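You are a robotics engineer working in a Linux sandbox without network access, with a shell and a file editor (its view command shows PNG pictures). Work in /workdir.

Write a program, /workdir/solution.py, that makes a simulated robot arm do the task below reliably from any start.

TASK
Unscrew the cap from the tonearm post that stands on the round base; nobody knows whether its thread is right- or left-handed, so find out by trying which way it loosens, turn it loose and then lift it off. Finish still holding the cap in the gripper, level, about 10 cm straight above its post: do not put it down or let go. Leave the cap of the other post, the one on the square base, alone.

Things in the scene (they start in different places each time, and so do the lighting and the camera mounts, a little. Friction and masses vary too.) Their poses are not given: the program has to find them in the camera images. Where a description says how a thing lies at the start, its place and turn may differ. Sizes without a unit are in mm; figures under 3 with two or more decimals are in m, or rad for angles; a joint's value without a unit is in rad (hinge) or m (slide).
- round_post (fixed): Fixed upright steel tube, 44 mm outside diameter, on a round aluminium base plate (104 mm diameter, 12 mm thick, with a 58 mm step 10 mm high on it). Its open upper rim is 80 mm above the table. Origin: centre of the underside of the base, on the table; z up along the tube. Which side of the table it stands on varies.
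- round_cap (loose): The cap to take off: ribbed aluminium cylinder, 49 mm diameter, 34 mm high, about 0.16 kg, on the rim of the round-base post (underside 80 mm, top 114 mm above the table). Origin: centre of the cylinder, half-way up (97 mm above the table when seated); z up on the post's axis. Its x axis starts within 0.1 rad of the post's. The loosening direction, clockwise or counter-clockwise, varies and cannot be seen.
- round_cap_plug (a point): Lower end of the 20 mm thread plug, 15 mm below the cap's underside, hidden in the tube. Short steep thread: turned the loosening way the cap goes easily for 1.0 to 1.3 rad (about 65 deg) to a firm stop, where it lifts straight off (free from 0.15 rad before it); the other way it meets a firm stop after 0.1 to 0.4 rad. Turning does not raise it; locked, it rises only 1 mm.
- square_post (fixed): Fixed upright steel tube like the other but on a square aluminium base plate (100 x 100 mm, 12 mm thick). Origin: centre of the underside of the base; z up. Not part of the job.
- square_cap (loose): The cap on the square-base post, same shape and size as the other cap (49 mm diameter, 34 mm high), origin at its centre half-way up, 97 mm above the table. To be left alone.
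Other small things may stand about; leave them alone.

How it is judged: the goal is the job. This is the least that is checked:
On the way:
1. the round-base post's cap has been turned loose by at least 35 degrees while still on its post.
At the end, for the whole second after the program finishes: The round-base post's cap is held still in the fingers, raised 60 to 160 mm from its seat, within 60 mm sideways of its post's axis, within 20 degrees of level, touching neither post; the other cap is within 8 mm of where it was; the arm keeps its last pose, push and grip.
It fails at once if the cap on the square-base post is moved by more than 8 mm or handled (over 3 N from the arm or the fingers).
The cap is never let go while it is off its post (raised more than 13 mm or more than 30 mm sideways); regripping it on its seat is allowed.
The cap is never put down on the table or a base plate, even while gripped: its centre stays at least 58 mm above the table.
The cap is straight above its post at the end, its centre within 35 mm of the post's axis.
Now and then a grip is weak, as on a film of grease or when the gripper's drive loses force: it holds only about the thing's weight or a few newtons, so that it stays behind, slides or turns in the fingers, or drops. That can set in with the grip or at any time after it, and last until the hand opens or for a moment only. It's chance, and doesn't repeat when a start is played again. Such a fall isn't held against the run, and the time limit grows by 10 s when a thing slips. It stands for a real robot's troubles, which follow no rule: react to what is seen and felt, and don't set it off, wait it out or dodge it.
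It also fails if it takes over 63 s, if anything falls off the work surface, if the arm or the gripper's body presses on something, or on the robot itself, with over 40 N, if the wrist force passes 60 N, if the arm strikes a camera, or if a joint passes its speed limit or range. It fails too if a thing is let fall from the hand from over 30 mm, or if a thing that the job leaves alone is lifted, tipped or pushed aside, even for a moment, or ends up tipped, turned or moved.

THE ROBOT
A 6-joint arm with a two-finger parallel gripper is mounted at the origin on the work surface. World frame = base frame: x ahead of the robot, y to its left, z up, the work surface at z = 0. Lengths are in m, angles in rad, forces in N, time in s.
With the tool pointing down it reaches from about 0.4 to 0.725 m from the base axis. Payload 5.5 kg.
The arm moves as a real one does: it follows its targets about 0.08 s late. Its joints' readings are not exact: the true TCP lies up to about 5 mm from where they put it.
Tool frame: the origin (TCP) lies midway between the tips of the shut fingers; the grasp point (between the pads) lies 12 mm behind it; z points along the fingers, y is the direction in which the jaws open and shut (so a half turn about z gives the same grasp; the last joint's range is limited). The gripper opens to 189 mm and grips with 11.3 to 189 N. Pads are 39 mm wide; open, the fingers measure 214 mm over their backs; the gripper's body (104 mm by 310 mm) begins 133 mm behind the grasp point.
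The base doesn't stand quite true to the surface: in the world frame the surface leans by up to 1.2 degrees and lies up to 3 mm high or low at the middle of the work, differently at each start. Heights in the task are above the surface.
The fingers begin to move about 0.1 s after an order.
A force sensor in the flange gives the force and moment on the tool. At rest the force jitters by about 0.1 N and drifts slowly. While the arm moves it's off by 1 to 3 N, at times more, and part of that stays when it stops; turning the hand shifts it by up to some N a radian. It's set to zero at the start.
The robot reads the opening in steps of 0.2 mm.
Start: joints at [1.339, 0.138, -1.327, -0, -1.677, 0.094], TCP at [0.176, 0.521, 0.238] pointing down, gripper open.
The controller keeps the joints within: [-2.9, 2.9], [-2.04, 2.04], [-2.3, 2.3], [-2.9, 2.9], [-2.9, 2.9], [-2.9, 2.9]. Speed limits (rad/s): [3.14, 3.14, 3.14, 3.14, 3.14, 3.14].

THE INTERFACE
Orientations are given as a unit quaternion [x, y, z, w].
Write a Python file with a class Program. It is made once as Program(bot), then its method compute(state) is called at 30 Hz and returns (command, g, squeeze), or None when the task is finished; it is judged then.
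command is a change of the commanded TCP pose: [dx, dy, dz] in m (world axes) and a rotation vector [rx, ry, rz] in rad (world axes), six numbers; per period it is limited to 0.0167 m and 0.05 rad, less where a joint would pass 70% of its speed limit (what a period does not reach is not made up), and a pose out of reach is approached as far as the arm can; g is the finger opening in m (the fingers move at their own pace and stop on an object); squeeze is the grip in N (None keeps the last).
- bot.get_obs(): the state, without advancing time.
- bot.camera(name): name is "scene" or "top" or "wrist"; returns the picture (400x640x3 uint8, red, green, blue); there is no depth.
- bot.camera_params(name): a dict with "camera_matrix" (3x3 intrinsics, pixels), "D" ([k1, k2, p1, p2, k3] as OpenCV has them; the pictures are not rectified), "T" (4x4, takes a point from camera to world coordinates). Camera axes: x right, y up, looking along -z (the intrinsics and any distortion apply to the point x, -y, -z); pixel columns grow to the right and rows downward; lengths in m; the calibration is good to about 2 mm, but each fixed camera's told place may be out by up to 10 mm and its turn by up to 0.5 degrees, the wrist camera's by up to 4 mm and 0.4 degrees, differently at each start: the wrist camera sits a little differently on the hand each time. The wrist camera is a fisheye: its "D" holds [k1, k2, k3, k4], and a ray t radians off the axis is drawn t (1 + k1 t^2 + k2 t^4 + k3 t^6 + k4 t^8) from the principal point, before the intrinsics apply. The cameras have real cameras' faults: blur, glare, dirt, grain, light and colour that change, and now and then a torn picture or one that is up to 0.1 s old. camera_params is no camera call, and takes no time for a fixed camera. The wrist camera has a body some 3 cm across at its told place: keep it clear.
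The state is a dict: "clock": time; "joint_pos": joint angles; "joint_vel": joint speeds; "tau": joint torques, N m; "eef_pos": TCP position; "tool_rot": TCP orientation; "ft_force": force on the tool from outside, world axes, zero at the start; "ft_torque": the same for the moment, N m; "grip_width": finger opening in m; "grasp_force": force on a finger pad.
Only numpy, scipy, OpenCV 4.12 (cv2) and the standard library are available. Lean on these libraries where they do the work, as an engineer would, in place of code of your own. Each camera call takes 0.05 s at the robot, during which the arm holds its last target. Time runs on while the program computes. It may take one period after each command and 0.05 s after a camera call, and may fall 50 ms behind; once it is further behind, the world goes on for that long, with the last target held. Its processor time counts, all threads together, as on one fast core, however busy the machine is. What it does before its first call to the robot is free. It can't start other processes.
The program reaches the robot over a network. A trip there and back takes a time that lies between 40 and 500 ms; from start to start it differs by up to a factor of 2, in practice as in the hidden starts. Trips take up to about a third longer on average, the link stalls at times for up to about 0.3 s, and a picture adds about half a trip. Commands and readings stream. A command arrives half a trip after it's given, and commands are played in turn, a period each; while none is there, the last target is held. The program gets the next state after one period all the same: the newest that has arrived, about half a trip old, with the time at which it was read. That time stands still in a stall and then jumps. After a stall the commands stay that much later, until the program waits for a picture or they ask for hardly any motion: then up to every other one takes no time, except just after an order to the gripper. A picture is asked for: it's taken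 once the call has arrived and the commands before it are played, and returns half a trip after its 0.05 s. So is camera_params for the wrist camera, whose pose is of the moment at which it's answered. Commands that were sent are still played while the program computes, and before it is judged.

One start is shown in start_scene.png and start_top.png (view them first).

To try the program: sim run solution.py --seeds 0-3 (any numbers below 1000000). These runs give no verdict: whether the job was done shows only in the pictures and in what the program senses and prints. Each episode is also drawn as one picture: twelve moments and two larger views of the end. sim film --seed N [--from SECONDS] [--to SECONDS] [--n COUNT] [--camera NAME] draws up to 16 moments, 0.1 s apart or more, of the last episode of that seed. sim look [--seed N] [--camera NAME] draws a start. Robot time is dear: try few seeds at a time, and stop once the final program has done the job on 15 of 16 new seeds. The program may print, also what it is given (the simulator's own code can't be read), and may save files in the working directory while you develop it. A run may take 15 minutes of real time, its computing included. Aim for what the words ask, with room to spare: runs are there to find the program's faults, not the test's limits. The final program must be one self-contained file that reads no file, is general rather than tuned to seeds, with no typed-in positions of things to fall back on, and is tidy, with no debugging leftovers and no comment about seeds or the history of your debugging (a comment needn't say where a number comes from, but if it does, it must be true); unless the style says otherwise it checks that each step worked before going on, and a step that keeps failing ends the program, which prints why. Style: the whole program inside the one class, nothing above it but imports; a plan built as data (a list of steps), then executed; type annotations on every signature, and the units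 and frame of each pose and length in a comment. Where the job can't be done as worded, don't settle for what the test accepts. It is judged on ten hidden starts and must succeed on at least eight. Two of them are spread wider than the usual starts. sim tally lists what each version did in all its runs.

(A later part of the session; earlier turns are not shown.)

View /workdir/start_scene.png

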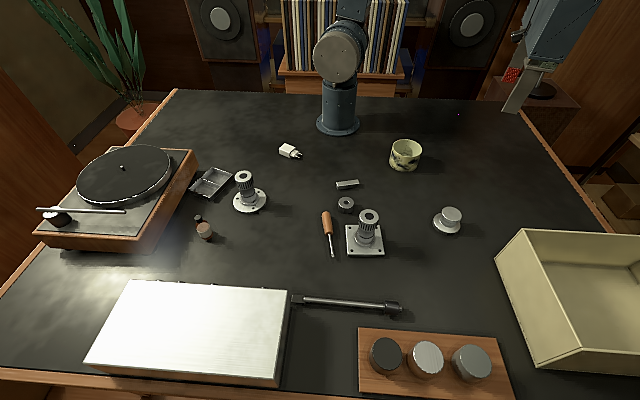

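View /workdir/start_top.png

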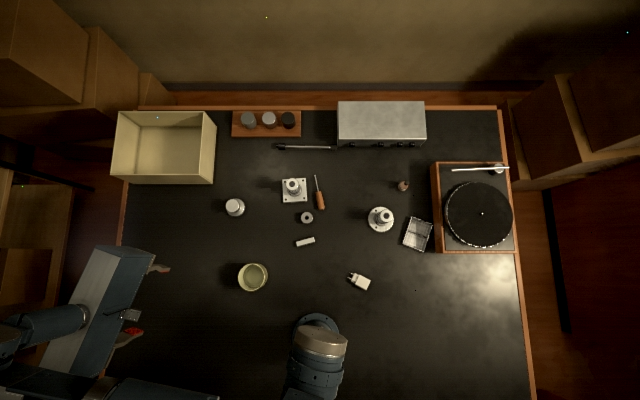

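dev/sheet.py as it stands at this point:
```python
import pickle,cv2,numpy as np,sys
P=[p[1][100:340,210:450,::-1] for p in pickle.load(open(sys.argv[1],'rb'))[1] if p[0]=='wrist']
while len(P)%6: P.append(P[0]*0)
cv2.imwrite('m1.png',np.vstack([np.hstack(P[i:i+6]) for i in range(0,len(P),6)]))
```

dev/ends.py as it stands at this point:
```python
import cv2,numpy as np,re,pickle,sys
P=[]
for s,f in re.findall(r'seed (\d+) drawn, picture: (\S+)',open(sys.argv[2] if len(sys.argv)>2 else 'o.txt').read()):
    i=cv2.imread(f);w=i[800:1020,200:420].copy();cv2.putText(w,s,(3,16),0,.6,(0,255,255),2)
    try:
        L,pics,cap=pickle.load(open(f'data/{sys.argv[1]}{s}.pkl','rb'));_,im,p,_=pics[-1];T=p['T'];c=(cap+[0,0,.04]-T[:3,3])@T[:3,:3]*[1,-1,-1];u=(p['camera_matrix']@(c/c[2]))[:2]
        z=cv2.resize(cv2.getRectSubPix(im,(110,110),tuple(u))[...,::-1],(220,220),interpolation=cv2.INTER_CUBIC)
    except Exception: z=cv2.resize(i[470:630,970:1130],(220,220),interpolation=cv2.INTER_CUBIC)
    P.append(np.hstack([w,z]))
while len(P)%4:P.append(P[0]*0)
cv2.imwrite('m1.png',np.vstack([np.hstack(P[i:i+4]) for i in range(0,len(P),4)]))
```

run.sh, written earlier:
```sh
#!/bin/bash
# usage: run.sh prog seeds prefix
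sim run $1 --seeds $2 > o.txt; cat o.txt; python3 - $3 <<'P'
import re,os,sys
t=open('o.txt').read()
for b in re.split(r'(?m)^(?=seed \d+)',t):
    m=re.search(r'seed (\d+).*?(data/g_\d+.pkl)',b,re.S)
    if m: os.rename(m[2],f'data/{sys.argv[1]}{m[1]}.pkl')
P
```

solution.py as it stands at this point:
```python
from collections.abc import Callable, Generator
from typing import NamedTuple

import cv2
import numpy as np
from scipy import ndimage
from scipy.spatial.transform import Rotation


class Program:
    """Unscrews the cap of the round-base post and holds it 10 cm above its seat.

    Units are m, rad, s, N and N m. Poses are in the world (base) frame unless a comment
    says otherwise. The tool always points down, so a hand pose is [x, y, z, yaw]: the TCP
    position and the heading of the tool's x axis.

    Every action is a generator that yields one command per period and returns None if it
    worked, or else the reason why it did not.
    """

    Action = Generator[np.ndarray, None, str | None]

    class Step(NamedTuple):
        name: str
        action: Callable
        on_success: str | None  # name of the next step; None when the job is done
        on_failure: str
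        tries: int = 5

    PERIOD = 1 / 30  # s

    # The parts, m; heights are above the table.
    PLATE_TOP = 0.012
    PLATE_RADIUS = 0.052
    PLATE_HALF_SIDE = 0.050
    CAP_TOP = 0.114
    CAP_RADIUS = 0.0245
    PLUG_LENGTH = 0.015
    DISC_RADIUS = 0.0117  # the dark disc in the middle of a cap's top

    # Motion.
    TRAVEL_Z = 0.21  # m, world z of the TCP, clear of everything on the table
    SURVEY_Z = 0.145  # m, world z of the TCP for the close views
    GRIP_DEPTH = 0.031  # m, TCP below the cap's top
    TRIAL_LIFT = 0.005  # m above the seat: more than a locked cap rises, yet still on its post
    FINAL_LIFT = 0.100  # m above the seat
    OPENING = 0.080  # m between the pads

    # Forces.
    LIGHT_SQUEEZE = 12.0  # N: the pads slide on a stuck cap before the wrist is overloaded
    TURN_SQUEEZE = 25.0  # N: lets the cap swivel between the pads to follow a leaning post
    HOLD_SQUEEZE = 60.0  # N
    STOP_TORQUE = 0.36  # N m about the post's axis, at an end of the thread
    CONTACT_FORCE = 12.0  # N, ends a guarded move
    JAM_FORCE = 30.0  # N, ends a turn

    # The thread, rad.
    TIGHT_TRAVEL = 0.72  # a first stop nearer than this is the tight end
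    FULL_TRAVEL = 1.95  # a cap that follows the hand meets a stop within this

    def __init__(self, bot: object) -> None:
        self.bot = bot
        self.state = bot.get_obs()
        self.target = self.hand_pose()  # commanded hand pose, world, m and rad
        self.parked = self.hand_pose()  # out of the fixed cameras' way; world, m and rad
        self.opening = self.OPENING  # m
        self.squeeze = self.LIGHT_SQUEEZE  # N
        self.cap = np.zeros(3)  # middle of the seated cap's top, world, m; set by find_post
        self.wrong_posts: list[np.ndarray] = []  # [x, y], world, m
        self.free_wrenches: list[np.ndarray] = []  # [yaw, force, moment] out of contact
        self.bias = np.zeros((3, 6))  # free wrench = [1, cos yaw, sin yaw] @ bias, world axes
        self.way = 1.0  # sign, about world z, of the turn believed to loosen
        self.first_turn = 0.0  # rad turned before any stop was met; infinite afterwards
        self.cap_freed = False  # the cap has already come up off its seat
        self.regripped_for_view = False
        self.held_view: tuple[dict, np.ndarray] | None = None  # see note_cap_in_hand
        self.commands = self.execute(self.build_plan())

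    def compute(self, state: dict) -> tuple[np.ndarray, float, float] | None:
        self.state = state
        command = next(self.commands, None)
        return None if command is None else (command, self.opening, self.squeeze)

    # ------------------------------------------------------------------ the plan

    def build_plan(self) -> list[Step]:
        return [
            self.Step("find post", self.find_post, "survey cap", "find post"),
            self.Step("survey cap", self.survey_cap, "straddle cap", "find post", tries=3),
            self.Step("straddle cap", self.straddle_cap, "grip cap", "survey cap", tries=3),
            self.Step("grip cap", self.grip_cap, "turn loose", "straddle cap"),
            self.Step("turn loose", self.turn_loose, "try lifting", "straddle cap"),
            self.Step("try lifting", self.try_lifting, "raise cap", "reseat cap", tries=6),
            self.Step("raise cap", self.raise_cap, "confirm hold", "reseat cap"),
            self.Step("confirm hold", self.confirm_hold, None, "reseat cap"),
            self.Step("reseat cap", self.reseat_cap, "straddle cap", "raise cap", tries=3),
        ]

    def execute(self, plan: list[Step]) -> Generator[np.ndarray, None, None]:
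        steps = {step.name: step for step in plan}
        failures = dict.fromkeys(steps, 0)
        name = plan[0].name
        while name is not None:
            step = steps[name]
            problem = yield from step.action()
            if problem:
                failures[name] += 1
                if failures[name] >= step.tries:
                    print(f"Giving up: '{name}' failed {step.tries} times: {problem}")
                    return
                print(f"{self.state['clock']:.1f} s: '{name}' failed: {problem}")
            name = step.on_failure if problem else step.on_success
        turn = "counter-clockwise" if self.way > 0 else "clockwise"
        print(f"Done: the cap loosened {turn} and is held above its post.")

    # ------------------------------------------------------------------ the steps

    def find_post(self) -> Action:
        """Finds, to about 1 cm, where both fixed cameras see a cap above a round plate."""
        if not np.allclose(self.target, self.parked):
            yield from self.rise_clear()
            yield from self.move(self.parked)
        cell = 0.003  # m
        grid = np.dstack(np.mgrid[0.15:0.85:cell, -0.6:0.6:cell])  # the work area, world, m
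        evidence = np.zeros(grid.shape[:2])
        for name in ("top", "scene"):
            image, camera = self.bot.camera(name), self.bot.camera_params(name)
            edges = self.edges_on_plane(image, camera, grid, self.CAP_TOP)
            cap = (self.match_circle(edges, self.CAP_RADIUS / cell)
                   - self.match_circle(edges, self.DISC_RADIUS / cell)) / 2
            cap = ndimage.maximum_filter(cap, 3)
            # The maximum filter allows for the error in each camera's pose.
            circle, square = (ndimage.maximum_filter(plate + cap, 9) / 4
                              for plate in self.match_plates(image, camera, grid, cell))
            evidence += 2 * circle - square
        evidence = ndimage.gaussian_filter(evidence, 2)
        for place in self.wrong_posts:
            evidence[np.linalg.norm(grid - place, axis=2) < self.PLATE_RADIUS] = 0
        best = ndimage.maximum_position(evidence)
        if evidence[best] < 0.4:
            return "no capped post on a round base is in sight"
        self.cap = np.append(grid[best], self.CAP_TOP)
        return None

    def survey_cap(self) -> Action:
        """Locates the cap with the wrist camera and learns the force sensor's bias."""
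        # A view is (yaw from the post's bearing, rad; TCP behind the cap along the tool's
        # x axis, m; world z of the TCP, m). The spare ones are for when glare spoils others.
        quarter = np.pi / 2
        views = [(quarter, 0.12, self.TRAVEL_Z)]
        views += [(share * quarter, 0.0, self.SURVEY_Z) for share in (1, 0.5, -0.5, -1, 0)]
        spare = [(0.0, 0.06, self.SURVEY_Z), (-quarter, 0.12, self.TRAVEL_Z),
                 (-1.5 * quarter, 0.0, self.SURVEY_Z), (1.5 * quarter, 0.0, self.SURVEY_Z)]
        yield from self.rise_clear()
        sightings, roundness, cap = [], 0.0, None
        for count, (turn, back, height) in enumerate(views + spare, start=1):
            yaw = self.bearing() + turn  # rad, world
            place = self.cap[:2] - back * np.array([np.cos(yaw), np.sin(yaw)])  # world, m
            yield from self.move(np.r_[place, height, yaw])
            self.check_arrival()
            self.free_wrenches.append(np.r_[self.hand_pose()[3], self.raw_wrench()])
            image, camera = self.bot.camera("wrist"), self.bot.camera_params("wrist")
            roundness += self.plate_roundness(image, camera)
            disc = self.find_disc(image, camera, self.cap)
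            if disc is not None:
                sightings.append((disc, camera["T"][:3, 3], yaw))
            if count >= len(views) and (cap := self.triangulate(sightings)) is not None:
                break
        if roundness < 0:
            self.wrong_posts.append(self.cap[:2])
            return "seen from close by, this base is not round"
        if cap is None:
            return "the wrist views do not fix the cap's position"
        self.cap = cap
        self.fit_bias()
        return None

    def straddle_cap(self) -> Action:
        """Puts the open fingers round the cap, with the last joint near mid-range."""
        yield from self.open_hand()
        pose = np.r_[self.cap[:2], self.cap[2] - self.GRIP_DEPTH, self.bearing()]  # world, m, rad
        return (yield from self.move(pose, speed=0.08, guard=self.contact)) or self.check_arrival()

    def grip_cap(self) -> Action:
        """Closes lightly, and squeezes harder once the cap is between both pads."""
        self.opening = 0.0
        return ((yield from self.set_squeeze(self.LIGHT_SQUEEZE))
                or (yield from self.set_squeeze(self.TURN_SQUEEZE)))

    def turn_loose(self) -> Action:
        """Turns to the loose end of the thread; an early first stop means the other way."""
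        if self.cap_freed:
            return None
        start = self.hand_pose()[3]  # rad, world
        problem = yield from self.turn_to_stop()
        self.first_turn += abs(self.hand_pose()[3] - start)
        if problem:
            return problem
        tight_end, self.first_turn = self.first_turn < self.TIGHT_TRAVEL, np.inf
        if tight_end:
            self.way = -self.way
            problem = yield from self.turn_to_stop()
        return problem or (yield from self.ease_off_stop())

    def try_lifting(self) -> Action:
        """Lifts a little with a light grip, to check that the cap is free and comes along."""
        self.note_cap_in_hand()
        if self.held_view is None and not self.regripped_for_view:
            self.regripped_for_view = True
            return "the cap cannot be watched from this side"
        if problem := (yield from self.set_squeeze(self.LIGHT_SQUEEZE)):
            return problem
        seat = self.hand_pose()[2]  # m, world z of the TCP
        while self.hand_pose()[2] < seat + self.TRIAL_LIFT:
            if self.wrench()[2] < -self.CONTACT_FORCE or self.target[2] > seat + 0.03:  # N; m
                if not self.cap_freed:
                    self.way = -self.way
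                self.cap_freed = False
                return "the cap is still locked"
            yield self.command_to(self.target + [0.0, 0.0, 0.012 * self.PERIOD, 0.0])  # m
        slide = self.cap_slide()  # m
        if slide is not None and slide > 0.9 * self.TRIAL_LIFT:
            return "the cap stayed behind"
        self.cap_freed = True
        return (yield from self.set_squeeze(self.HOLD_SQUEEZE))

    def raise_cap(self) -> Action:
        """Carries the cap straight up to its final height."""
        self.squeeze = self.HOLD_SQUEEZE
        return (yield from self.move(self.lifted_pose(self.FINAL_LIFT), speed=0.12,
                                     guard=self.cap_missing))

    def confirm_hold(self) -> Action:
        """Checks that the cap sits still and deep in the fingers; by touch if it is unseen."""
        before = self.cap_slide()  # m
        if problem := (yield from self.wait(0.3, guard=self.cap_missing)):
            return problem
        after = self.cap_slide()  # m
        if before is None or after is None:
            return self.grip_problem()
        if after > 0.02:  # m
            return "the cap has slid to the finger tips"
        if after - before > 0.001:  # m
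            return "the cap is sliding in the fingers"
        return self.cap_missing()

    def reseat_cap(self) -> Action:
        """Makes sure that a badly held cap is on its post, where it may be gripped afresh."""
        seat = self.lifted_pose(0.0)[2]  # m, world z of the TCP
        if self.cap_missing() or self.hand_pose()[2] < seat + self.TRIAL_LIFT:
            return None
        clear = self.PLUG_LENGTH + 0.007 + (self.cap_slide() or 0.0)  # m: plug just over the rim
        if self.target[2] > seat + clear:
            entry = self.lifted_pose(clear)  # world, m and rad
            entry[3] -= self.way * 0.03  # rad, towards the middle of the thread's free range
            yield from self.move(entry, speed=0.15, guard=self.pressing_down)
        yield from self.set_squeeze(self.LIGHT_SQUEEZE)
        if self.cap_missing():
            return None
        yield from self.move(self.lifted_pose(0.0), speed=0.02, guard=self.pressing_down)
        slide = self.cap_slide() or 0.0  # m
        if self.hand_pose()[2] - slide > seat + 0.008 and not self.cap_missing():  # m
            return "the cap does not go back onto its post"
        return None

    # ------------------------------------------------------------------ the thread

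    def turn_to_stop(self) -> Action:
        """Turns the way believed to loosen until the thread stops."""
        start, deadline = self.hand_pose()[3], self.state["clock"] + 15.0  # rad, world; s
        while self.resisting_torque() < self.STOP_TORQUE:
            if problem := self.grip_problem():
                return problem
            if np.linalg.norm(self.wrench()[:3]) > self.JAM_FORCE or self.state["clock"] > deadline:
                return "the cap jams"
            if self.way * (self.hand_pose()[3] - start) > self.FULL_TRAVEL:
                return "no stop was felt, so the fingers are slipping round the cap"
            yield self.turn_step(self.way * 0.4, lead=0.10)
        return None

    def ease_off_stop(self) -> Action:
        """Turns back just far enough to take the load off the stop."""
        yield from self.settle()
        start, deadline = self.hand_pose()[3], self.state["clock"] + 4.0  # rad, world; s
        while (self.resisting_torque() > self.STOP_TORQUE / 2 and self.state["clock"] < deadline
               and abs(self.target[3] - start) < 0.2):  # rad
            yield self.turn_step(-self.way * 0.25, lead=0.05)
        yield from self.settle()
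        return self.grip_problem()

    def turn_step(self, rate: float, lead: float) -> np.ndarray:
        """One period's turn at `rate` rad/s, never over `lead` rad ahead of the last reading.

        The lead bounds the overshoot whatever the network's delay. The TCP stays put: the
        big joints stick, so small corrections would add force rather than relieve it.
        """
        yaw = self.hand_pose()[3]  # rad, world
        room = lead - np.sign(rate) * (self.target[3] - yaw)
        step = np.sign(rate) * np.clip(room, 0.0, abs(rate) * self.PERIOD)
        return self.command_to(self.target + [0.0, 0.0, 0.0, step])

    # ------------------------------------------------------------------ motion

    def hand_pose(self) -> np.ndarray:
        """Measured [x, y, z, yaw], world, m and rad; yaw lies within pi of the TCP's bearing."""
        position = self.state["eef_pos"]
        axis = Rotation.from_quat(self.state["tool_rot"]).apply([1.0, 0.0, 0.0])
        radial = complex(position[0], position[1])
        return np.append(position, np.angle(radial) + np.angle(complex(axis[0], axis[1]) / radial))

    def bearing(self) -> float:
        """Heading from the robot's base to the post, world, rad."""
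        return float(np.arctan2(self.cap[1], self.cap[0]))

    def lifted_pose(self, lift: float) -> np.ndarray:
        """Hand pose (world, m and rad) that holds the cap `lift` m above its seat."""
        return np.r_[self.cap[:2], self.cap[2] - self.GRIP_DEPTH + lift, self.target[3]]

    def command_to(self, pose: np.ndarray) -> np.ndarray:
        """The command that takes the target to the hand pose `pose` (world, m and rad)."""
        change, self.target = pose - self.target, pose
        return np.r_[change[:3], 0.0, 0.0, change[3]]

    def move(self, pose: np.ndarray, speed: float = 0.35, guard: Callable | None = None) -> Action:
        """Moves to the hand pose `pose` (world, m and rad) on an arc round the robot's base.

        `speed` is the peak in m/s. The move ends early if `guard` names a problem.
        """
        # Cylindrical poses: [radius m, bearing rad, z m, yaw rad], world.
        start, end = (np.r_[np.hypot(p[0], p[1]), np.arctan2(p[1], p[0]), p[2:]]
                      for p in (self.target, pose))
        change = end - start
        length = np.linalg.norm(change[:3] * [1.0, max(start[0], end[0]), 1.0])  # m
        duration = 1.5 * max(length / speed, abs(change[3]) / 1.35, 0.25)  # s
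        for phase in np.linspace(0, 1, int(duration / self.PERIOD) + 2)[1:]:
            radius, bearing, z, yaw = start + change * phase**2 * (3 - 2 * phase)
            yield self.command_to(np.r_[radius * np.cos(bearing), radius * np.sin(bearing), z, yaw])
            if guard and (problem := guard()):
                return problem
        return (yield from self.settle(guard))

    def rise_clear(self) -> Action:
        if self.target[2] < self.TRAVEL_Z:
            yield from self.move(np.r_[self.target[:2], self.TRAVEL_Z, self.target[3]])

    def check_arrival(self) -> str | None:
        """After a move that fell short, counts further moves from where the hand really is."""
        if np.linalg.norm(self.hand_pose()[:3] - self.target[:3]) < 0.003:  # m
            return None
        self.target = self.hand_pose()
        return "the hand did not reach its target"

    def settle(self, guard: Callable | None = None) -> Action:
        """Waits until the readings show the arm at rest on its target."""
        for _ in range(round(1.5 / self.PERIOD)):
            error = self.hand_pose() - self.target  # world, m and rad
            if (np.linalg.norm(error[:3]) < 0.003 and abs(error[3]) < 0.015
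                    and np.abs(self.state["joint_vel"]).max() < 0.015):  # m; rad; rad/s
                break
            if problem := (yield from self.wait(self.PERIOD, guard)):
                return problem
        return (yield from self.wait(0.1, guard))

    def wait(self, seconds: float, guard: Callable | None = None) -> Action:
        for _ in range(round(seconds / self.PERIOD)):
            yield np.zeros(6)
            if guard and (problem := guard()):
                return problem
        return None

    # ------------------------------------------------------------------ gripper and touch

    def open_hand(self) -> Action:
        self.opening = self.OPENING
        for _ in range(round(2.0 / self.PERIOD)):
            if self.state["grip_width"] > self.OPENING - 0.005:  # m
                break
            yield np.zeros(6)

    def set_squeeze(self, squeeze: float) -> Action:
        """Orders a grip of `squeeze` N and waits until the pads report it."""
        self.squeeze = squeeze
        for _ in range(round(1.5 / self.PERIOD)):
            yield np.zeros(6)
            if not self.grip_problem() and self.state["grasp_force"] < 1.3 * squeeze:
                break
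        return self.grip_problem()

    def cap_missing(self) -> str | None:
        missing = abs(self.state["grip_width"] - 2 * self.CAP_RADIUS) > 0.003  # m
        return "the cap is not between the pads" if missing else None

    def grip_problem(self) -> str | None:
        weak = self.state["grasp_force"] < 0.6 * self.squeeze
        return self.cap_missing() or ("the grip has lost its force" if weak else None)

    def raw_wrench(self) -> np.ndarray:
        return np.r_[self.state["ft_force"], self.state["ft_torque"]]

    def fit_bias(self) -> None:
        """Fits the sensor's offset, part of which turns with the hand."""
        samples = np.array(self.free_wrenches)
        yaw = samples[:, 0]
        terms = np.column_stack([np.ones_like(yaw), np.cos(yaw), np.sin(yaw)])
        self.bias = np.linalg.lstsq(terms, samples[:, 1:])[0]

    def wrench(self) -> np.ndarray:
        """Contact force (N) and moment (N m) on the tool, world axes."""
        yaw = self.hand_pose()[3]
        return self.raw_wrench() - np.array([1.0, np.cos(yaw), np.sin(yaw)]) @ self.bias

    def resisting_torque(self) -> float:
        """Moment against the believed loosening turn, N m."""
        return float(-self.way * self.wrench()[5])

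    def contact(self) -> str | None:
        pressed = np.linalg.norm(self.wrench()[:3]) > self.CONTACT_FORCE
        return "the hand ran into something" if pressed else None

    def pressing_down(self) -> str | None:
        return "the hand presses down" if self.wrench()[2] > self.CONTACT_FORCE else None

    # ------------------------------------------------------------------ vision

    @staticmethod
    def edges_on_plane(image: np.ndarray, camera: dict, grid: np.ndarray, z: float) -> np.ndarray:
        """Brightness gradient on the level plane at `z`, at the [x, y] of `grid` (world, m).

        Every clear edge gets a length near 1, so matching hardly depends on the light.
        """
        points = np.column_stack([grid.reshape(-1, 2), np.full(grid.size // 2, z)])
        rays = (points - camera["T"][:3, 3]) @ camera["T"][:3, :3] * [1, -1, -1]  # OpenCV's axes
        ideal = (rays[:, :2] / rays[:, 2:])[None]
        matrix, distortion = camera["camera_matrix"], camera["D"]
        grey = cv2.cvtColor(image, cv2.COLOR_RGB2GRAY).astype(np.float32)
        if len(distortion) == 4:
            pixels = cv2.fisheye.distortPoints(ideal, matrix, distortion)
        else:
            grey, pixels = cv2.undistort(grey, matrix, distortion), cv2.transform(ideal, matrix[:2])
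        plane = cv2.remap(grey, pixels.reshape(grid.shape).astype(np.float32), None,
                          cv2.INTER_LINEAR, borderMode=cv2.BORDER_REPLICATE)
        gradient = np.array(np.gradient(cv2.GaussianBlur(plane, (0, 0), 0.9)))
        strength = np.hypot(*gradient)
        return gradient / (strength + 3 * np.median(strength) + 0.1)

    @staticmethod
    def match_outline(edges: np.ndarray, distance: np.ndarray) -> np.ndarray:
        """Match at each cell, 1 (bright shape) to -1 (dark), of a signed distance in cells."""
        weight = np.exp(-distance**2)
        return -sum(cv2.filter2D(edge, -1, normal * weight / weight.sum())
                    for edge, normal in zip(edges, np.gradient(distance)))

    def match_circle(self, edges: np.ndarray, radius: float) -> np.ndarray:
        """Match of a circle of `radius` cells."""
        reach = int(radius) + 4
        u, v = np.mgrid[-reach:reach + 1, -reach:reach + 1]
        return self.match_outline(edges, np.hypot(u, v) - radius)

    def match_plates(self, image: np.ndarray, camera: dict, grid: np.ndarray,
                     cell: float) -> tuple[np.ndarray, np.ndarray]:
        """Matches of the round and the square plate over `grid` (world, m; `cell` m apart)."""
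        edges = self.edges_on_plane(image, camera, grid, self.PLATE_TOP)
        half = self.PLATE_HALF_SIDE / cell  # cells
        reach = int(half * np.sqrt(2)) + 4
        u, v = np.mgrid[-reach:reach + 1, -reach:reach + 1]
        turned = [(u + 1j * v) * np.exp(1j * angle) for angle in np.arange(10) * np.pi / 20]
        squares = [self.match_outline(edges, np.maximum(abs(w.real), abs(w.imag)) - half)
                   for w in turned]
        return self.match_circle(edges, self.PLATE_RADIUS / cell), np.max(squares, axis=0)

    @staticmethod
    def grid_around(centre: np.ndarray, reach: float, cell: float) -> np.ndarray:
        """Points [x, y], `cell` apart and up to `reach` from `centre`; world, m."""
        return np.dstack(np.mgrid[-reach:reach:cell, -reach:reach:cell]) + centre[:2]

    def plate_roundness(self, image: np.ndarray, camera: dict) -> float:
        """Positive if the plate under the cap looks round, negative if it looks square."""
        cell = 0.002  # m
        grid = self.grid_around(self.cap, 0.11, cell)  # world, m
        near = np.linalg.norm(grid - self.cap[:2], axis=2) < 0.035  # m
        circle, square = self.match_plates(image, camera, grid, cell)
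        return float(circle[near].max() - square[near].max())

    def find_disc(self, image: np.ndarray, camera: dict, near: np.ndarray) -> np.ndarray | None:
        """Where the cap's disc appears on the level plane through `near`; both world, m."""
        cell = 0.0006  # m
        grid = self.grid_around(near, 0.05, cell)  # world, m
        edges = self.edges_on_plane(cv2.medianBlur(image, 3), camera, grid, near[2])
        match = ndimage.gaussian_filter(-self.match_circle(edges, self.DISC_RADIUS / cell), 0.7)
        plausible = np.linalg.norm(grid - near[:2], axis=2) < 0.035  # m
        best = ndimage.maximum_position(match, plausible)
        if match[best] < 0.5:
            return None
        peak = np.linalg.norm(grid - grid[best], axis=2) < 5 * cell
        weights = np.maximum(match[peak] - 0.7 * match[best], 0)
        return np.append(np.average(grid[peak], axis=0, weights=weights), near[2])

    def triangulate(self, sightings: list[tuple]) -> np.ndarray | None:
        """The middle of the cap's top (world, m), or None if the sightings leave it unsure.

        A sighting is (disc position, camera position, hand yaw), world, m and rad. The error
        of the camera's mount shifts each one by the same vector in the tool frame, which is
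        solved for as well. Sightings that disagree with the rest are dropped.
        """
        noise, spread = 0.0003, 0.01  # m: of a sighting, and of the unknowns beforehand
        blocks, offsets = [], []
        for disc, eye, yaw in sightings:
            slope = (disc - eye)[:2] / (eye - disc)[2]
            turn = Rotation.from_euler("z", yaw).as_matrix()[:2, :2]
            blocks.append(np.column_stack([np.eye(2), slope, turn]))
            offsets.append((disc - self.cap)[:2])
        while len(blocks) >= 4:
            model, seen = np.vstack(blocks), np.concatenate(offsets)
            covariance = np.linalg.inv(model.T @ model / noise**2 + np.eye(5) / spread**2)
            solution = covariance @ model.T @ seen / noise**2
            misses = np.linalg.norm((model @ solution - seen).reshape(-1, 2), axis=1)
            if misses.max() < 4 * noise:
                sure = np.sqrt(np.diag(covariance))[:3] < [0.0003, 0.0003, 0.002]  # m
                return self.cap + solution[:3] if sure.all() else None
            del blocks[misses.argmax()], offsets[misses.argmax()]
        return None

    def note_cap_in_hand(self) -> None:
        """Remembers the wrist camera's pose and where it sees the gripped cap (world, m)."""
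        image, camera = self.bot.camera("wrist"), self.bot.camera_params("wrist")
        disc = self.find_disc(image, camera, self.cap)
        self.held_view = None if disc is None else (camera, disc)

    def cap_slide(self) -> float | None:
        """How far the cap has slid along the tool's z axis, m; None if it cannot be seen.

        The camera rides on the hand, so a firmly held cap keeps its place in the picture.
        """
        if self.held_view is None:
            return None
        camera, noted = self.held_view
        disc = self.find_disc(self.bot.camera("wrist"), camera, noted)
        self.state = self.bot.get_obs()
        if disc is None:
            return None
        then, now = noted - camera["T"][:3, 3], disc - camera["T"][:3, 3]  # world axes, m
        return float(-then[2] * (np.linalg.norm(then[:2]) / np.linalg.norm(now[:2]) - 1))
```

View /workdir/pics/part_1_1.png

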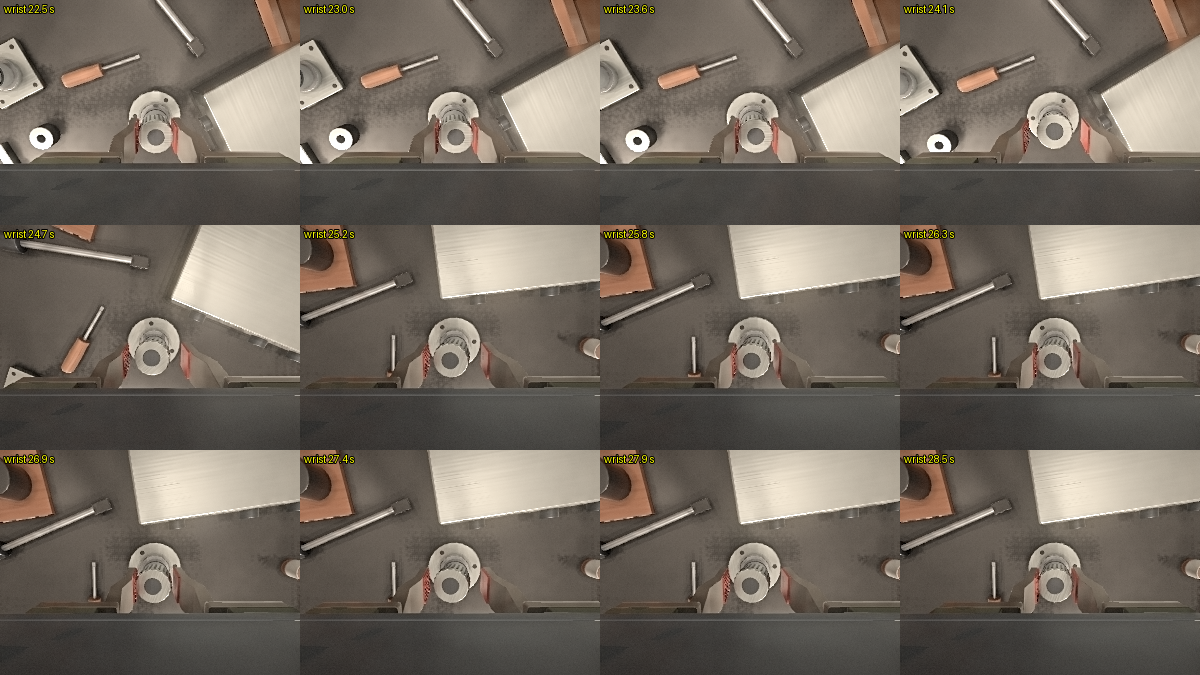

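```bash
cd /workdir; python3 - <<'E'
t=open('solution.py').read()
def sub(a,b):
    global t
    assert t.count(a)==1,(a,t.count(a)); t=t.replace(a,b)
def block(a,b,new):
    global t
    i=t.index(a);j=t.index(b,i);t=t[:i]+new+t[j:]
block("    def grip_cap","        start = self.hand_pose()[3]  # rad, world",'''    def grip_cap(self) -> Action:
        """Closes lightly on the cap, and corrects its position if only one pad touches."""
        self.opening = 0.0
        if problem := (yield from self.set_squeeze(self.LIGHT_SQUEEZE)):
            return problem
        yield from self.wait(0.1)
        if self.cap_askew() and self.first_turn == 0:
            push = self.wrench()[:2]  # N, world axes
            offset = self.state["grip_width"] / 2 - self.CAP_RADIUS + 0.001  # m, with the play
            self.cap[:2] += offset * push / np.linalg.norm(push)
            return "the cap is not midway between the pads"
        return None

    def turn_loose(self) -> Action:
        """Turns to the loose end of the thread; an early first stop means the other way."""
        if self.cap_askew():
            self.cap_freed = True  # only a loose cap can sit cocked on its post
        if self.cap_freed:
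            return None
        if problem := (yield from self.set_squeeze(self.TURN_SQUEEZE)):
            return problem
''')
sub('''        """Lifts a little with a light grip, to check that the cap is free and comes along."""''','''        """Lifts a little with a light grip, to check that the cap is free and comes along.

        A cocked cap straightens as it rises, whereas a hard squeeze would wedge it.
        """''')
sub("while self.hand_pose()[2] < seat + self.TRIAL_LIFT:","while self.hand_pose()[2] < seat + self.TRIAL_LIFT * (2 if self.cap_askew() else 1):")
sub("        return (yield from self.set_squeeze(self.HOLD_SQUEEZE))","        return self.cap_askew() or (yield from self.set_squeeze(self.HOLD_SQUEEZE))")
sub('''            return "the cap is sliding in the fingers"
        return self.cap_missing()''','''            return "the cap is sliding in the fingers"
        return self.cap_missing() or self.cap_askew()''')
sub('''        yield from self.move(self.lifted_pose(0.0), speed=0.02, guard=self.pressing_down)''','''        below = self.lifted_pose(-0.005)  # world, m and rad: past the seat, as the joints stick
        yield from self.move(below, speed=0.02, guard=self.pressing_down)''')
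block("        missing = abs(","    def grip_problem",'''        excess = self.state["grip_width"] - 2 * self.CAP_RADIUS  # m
        return None if -0.003 < excess < 0.012 else "the cap is not between the pads"

    def cap_askew(self) -> str | None:
        excess = self.state["grip_width"] - 2 * self.CAP_RADIUS  # m
        return "the cap is askew between the pads" if excess > 0.0012 else None

''')
open('solution.py','w').write(t)
E
cat > dev/inj3.py <<'E'

P1=Program
class Program(P1):
    a=True
    def survey_cap(s):
        r=yield from super().survey_cap()
        if s.cap[1]>0: s.cap[:2]+=.003*np.array([-np.sin(s.bearing()),np.cos(s.bearing())])
        return r
    def try_lifting(s):
        r=yield from super().try_lifting()
        if s.a and not r:
            s.a=False;return 'INJECTED'
        return r
    def grip_cap(s):
        r=yield from super().grip_cap();print('grip width %.4f'%s.state['grip_width'],s.wrench()[:3]);return r
E
cat solution.py dev/wrap.py dev/inj3.py > dev/t.py; dev/run.sh dev/t.py 0-1 f; awk 'length>100' solution.py
```

```text
seed 0: ran (39.91 s, 0.26 s of it while the program computed)
  peaks (forces smoothed over 0.04 s; joint_speed as a share of its limit): {'wrist_N': 35.28, 'joint_speed': 0.43}
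  printed:
    grip width 0.0487 [-0.2839  0.1315  2.4628]
    21.0 s: 'turn loose' failed: no stop was felt, so the fingers are slipping round the cap
    grip width 0.0497 [  1.4264 -24.3561  14.9884]
    25.0 s: 'turn loose' failed: the cap jams
    grip width 0.0489 [  1.3946 -23.7904  13.9741]
    26.9 s: 'turn loose' failed: the cap jams
    grip width 0.0508 [  0.2082 -22.8193  12.9633]
    31.0 s: 'try lifting' failed: INJECTED
    grip width 0.0489 [  5.0184 -22.0292  11.852 ]
    35.1 s: 'try lifting' failed: the cap is still locked
    grip width 0.0493 [ -0.8107 -23.3375  14.9397]
    37.0 s: 'turn loose' failed: the cap jams
    grip width 0.0489 [  3.8513 -22.3941  13.1574]
    Giving up: 'turn loose' failed 5 times: the cap jams
    0.45 | 0.27 | 0.30 | 0.36 | 0.32 | 0.31 | tri 4 None | 0.57 | tri 5 [ 0.0059 -0.0013  0.0053] | 30.9s slide 4.3 | 31.2s slide 3.4 | 32.7s slide 1.9
    cap [0.4731 0.1336 0.1193] end [0.4736 0.133  0.089  0.2755] w 0.0485 maxMz 0.29
    data/g_1799214433447877.pkl
seed 1: ran (31.22 s, 0.31 s of it while the program computed)
  peaks (forces smoothed over 0.04 s; joint_speed as a share of its limit): {'wrist_N': 33.92, 'joint_speed': 0.42}
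  printed:
    grip width 0.0487 [-0.274   0.0586 -0.7262]
    22.3 s: 'try lifting' failed: INJECTED
    grip width 0.0546 [ 5.3179 22.8591 20.876 ]
    Done: the cap loosened counter-clockwise and is held above its post.
    0.56 | 0.30 | 0.34 | 0.40 | 0.38 | 0.34 | tri 6 [ 0.0036 -0.0054 -0.0009] | 22.2s slide -0.7 | 22.4s slide -0.7 | 23.6s slide 3.2 | 27.7s slide 2.3 | 29.3s slide 2.4 | 29.7s slide 2.4
    cap [ 0.6936 -0.1014  0.1131] end [ 0.6937 -0.1011  0.1825 -0.145 ] w 0.0485 maxMz 1.03
    data/g_1799214415943975.pkl
seed 0 drawn, picture: /workdir/pics/film_38_0.png
seed 1 drawn, picture: /workdir/pics/film_38_1.png
2 run
```

```bash
cd /workdir; python3 dev/plot.py data/f0.pkl 13; python3 dev/sheet.py data/f0.pkl; sim film --seed 0 --from 15 --to 27 --n 12 --camera wrist
```

View /workdir/p.png

```text
picture: /workdir/pics/part_2_0.png
```

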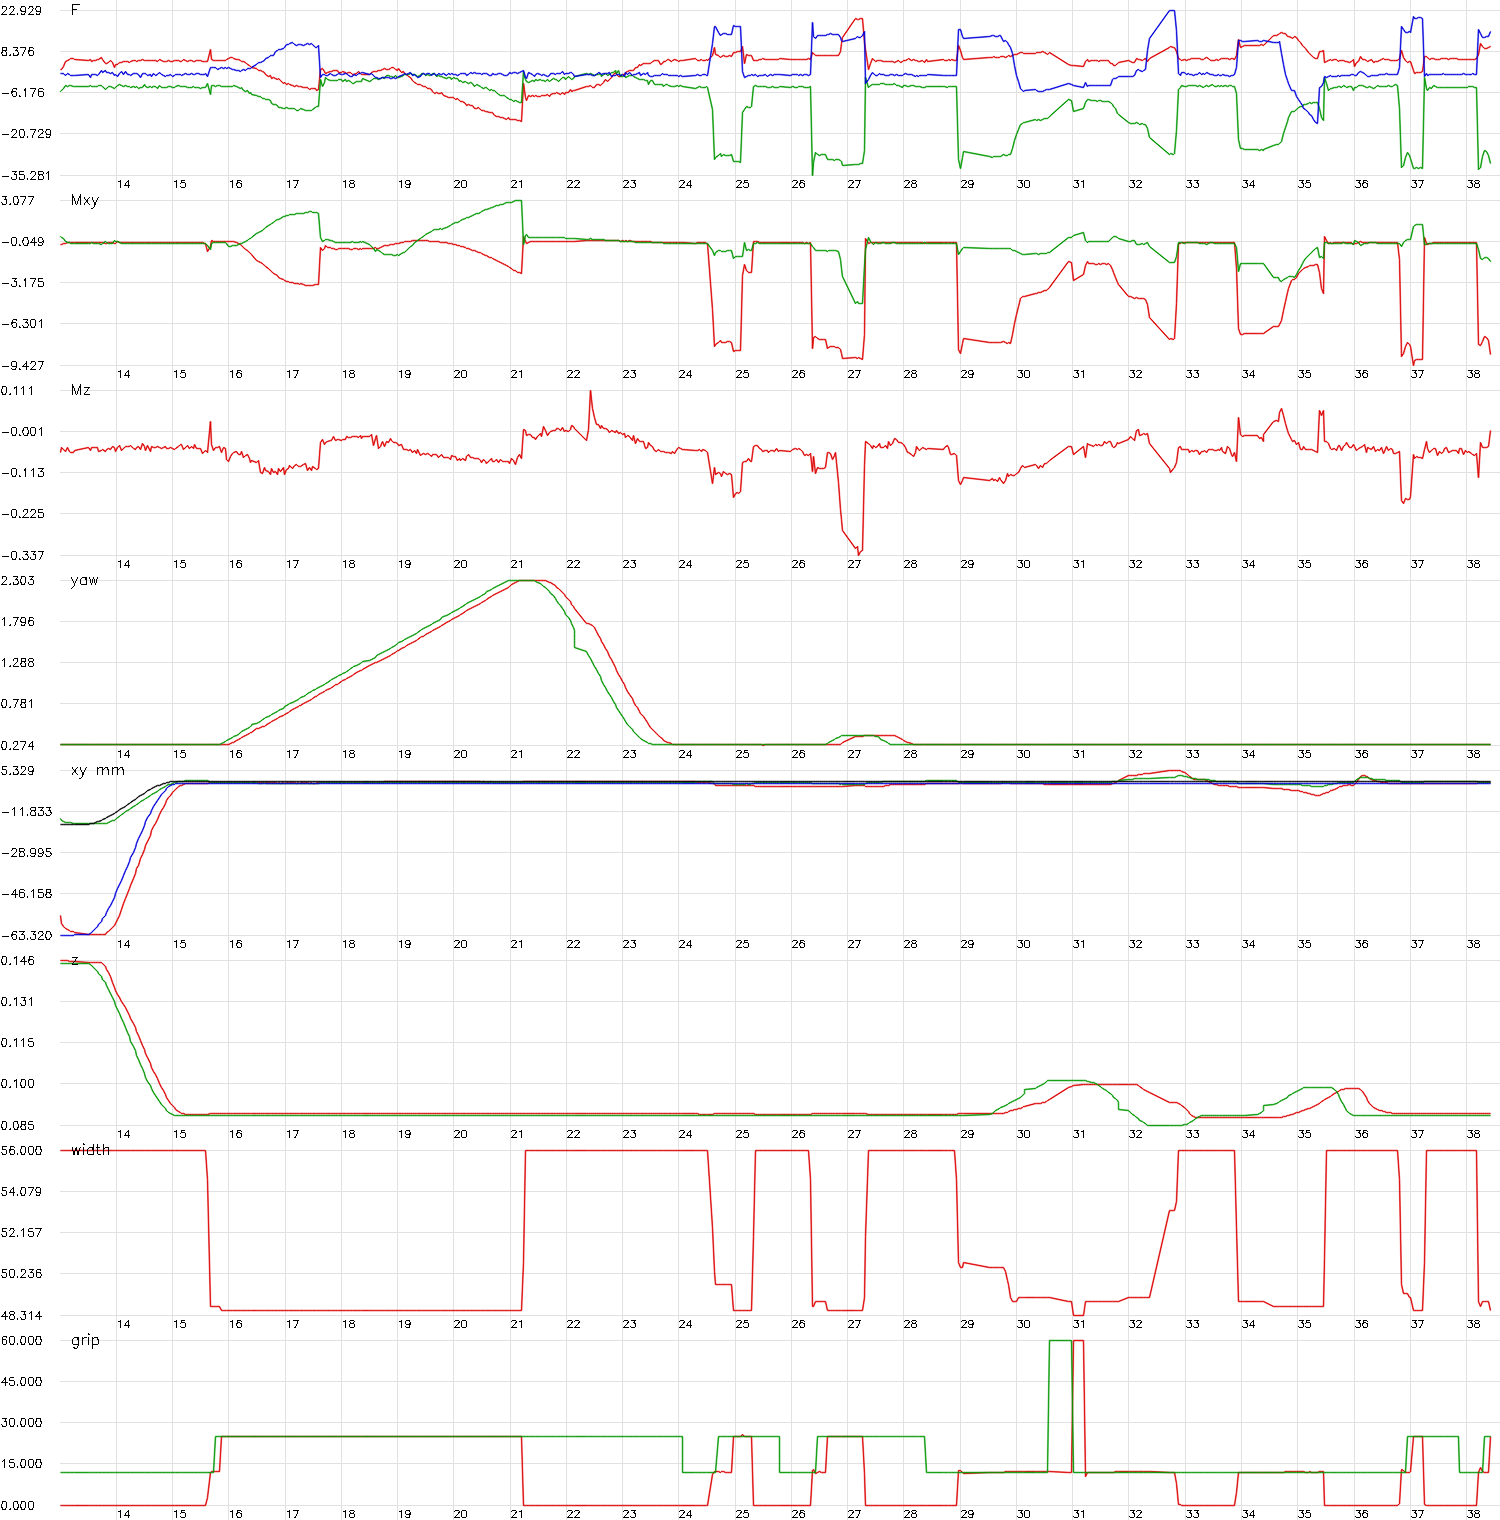

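```bash
cd /workdir; python3 - <<'E'
t=open('solution.py').read()
def sub(a,b):
    global t
    assert t.count(a)==1,(a,t.count(a)); t=t.replace(a,b)
def block(a,b,new):
    global t
    i=t.index(a);j=t.index(b,i);t=t[:i]+new+t[j:]
block("    def grip_cap","    def turn_loose",'''    def grip_cap(self) -> Action:
        """Closes lightly on the cap, and corrects its position if it pushes the hand aside."""
        self.opening = 0.0
        if problem := (yield from self.set_squeeze(self.LIGHT_SQUEEZE)):
            return problem
        yield from self.wait(0.1)
        push = self.wrench()[:2]  # N, world axes
        cocked = self.cap_askew() and self.first_turn > 0
        if np.linalg.norm(push) > self.CONTACT_FORCE and not cocked:
            self.cap[:2] += 0.0015 * push / np.linalg.norm(push)  # m, world
            return "the cap is not midway between the pads"
        return None

''')
sub('''        self.fit_bias()
        return None''','''        self.fit_bias()
        return (yield from self.move(np.r_[cap[:2], self.SURVEY_Z, self.bearing()]))''')
open('solution.py','w').write(t)
E
cat solution.py dev/wrap.py dev/inj3.py > dev/t.py; dev/run.sh dev/t.py 0 f; awk 'length>100' solution.py
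```

```text
seed 0: ran (39.66 s, 0.32 s of it while the program computed)
  peaks (forces smoothed over 0.04 s; joint_speed as a share of its limit): {'wrist_N': 36.08, 'joint_speed': 0.42}
  printed:
    grip width 0.0487 [ 0.2082 -1.0561  2.0523]
    20.2 s: 'try lifting' failed: the cap cannot be watched from this side
    grip width 0.0512 [  1.3757 -23.3723  13.8413]
    24.9 s: 'try lifting' failed: the cap stayed behind
    grip width 0.0487 [  3.3434 -23.0314   9.7074]
    28.8 s: 'grip cap' failed: the cap is not midway between the pads
    grip width 0.0487 [-5.1626 -5.5518  5.2058]
    31.6 s: 'try lifting' failed: INJECTED
    grip width 0.0487 [  2.3428 -10.236   -1.0278]
    Done: the cap loosened counter-clockwise and is held above its post.
    0.46 | 0.29 | 0.30 | 0.35 | 0.33 | 0.30 | tri 4 None | 0.58 | tri 5 [ 0.0059 -0.0012  0.0051] | 24.9s slide 7.7 | 25.1s slide 7.7 | 26.9s slide 3.2 | 31.5s slide 0.7 | 31.7s slide 0.4 | 33.2s slide 4.5 | 36.1s slide 0.2 | 37.7s slide 0.0 | 38.1s slide 0.0
    cap [0.4733 0.1322 0.1191] end [0.4734 0.1322 0.1886 0.272 ] w 0.0483 maxMz 1.16
    data/g_1799215846976901.pkl
seed 0 drawn, picture: /workdir/pics/film_39_0.png
1 run
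```

```bash
cd /workdir; md5sum solution.py; sim run solution.py --seeds 100-103 | tee r1.txt; sim run solution.py --seeds 104-107 | tee -a r1.txt; python3 dev/ends.py zz r1.txt
```

View /workdir/m1.png

```text
61c9f2ebe199074a45dba6b96d66dfa1  solution.py
seed 100: ran (27.6 s, 0.24 s of it while the program computed)
  peaks (forces smoothed over 0.04 s; joint_speed as a share of its limit): {'wrist_N': 17.45, 'joint_speed': 0.42}
  printed:
    Done: the cap loosened clockwise and is held above its post.
seed 101: ran (26.24 s, 0.24 s of it while the program computed)
  peaks (forces smoothed over 0.04 s; joint_speed as a share of its limit): {'wrist_N': 21.49, 'joint_speed': 0.42}
  printed:
    Done: the cap loosened counter-clockwise and is held above its post.
seed 102: ran (25.3 s, 0.24 s of it while the program computed)
  peaks (forces smoothed over 0.04 s; joint_speed as a share of its limit): {'wrist_N': 14.98, 'joint_speed': 0.42}
  printed:
    Done: the cap loosened clockwise and is held above its post.
seed 103: ran (28.57 s, 0.24 s of it while the program computed)
  peaks (forces smoothed over 0.04 s; joint_speed as a share of its limit): {'wrist_N': 17.55, 'joint_speed': 0.42}
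  printed:
    17.1 s: 'turn loose' failed: the grip has lost its force
    Done: the cap loosened clockwise and is held above its post.
seed 100 drawn, picture: /workdir/pics/film_43_100.png
seed 101 drawn, picture: /workdir/pics/film_43_101.png
seed 102 drawn, picture: /workdir/pics/film_43_102.png
seed 103 drawn, picture: /workdir/pics/film_43_103.png
4 run
seed 104: ran (25.88 s, 0.26 s of it while the program computed)
  peaks (forces smoothed over 0.04 s; joint_speed as a share of its limit): {'wrist_N': 20.91, 'joint_speed': 0.42}
  printed:
    Done: the cap loosened counter-clockwise and is held above its post.
seed 105: ran (27.07 s, 0.28 s of it while the program computed)
  peaks (forces smoothed over 0.04 s; joint_speed as a share of its limit): {'wrist_N': 11.38, 'joint_speed': 0.42}
  printed:
    Done: the cap loosened clockwise and is held above its post.
seed 106: ran (31.01 s, 0.25 s of it while the program computed)
  peaks (forces smoothed over 0.04 s; joint_speed as a share of its limit): {'wrist_N': 19.87, 'joint_speed': 0.42}
  printed:
    21.0 s: 'turn loose' failed: no stop was felt, so the fingers are slipping round the cap
    Done: the cap loosened counter-clockwise and is held above its post.
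seed 107: ran (26.47 s, 0.26 s of it while the program computed)
  peaks (forces smoothed over 0.04 s; joint_speed as a share of its limit): {'wrist_N': 15.5, 'joint_speed': 0.42}
  printed:
    Done: the cap loosened counter-clockwise and is held above its post.
seed 104 drawn, picture: /workdir/pics/film_47_104.png
seed 105 drawn, picture: /workdir/pics/film_47_105.png
seed 106 drawn, picture: /workdir/pics/film_47_106.png
seed 107 drawn, picture: /workdir/pics/film_47_107.png
4 run
```

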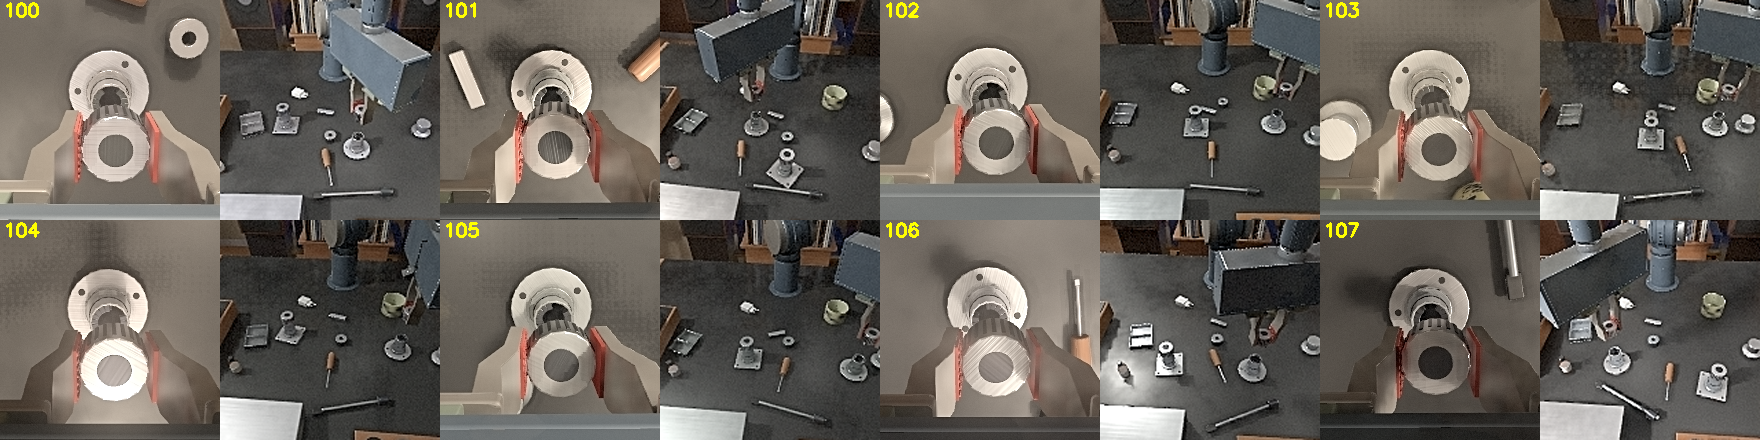

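```bash
cd /workdir; md5sum solution.py; sim run solution.py --seeds 108-111 | tee r2.txt; sim run solution.py --seeds 112-115 | tee -a r2.txt; python3 dev/ends.py zz r2.txt; sim tally
```

View /workdir/m1.png

```text
61c9f2ebe199074a45dba6b96d66dfa1  solution.py
seed 108: ran (26.85 s, 0.24 s of it while the program computed)
  peaks (forces smoothed over 0.04 s; joint_speed as a share of its limit): {'wrist_N': 23.82, 'joint_speed': 0.42}
  printed:
    Done: the cap loosened clockwise and is held above its post.
seed 109: ran (27.1 s, 0.24 s of it while the program computed)
  peaks (forces smoothed over 0.04 s; joint_speed as a share of its limit): {'wrist_N': 13.32, 'joint_speed': 0.42}
  printed:
    Done: the cap loosened counter-clockwise and is held above its post.
seed 110: ran (25.53 s, 0.25 s of it while the program computed)
  peaks (forces smoothed over 0.04 s; joint_speed as a share of its limit): {'wrist_N': 19.77, 'joint_speed': 0.42}
  printed:
    Done: the cap loosened counter-clockwise and is held above its post.
seed 111: ran (36.41 s, 0.25 s of it while the program computed)
  peaks (forces smoothed over 0.04 s; joint_speed as a share of its limit): {'wrist_N': 9.46, 'joint_speed': 0.42}
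  printed:
    24.8 s: 'try lifting' failed: the cap stayed behind
    Done: the cap loosened clockwise and is held above its post.
seed 108 drawn, picture: /workdir/pics/film_51_108.png
seed 109 drawn, picture: /workdir/pics/film_51_109.png
seed 110 drawn, picture: /workdir/pics/film_51_110.png
seed 111 drawn, picture: /workdir/pics/film_51_111.png
4 run
seed 112: ran (28.47 s, 0.24 s of it while the program computed)
  peaks (forces smoothed over 0.04 s; joint_speed as a share of its limit): {'wrist_N': 15.84, 'joint_speed': 0.42}
  printed:
    16.8 s: 'turn loose' failed: the grip has lost its force
    Done: the cap loosened counter-clockwise and is held above its post.
seed 113: ran (24.18 s, 0.24 s of it while the program computed)
  peaks (forces smoothed over 0.04 s; joint_speed as a share of its limit): {'wrist_N': 11.18, 'joint_speed': 0.42}
  printed:
    Done: the cap loosened counter-clockwise and is held above its post.
seed 114: ran (27.97 s, 0.25 s of it while the program computed)
  peaks (forces smoothed over 0.04 s; joint_speed as a share of its limit): {'wrist_N': 12.91, 'joint_speed': 0.42}
  printed:
    Done: the cap loosened clockwise and is held above its post.
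seed 115: ran (25.7 s, 0.24 s of it while the program computed)
  peaks (forces smoothed over 0.04 s; joint_speed as a share of its limit): {'wrist_N': 11.72, 'joint_speed': 0.42}
  printed:
    Done: the cap loosened counter-clockwise and is held above its post.
seed 112 drawn, picture: /workdir/pics/film_55_112.png
seed 113 drawn, picture: /workdir/pics/film_55_113.png
seed 114 drawn, picture: /workdir/pics/film_55_114.png
seed 115 drawn, picture: /workdir/pics/film_55_115.png
4 run
versions 1-1: 2 runs
version 2, dev/grab.py: 12 runs, on seeds 2-13; peak wrist force 0 N, highest fall 0 mm, largest shift of a thing to be left alone 0 mm
version 3, dev/e1.py: 3 runs, on seeds 0-2; peak wrist force 7 N, highest fall 0 mm, largest shift of a thing to be left alone 0 mm
version 4, dev/e2.py: 2 runs, on seeds 1-2; peak wrist force 30 N, highest fall 0 mm, largest shift of a thing to be left alone 0 mm
version 5, dev/t.py: 4 runs, on seeds 0-3; peak wrist force 22 N, highest fall 0 mm, largest shift of a thing to be left alone 0 mm
version 6, dev/t.py: 2 runs, on seeds 2-3; peak wrist force 60 N, highest fall 68 mm, largest shift of a thing to be left alone 0 mm
version 7, dev/t.py: 2 runs, on seeds 2-3; peak wrist force 26 N, highest fall 0 mm, largest shift of a thing to be left alone 0 mm
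version 8, dev/t.py: 1 runs, on seeds 11; peak wrist force 17 N, highest fall 0 mm, largest shift of a thing to be left alone 0 mm
version 9, dev/t.py: 6 runs, on seeds 20-25; peak wrist force 23 N, highest fall 0 mm, largest shift of a thing to be left alone 0 mm
version 10, dev/t.py: 2 runs, on seeds 0-1; peak wrist force 34 N, highest fall 0 mm, largest shift of a thing to be left alone 0 mm
version 11, dev/t.py: 2 runs, on seeds 0-1; peak wrist force 35 N, highest fall 1 mm, largest shift of a thing to be left alone 0 mm
version 12, dev/t.py: 1 runs, on seeds 0; peak wrist force 36 N, highest fall 0 mm, largest shift of a thing to be left alone 0 mm
version 13, solution.py as it stands: 16 runs, on seeds 100-115; peak wrist force 24 N, highest fall 0 mm, largest shift of a thing to be left alone 0 mm
```

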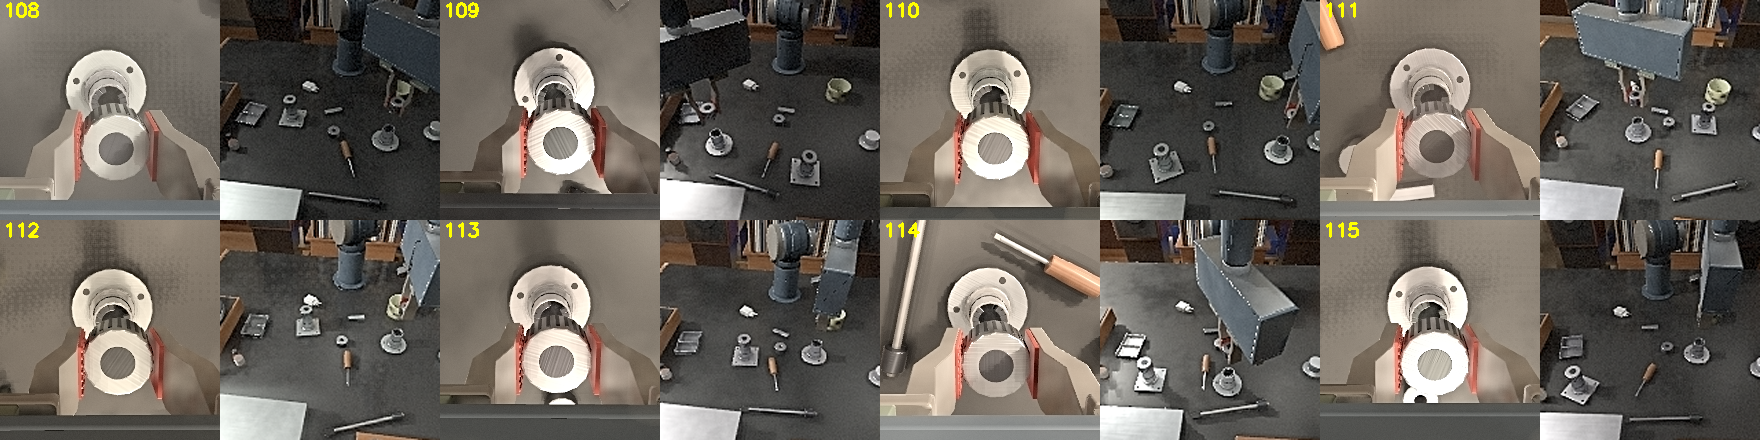

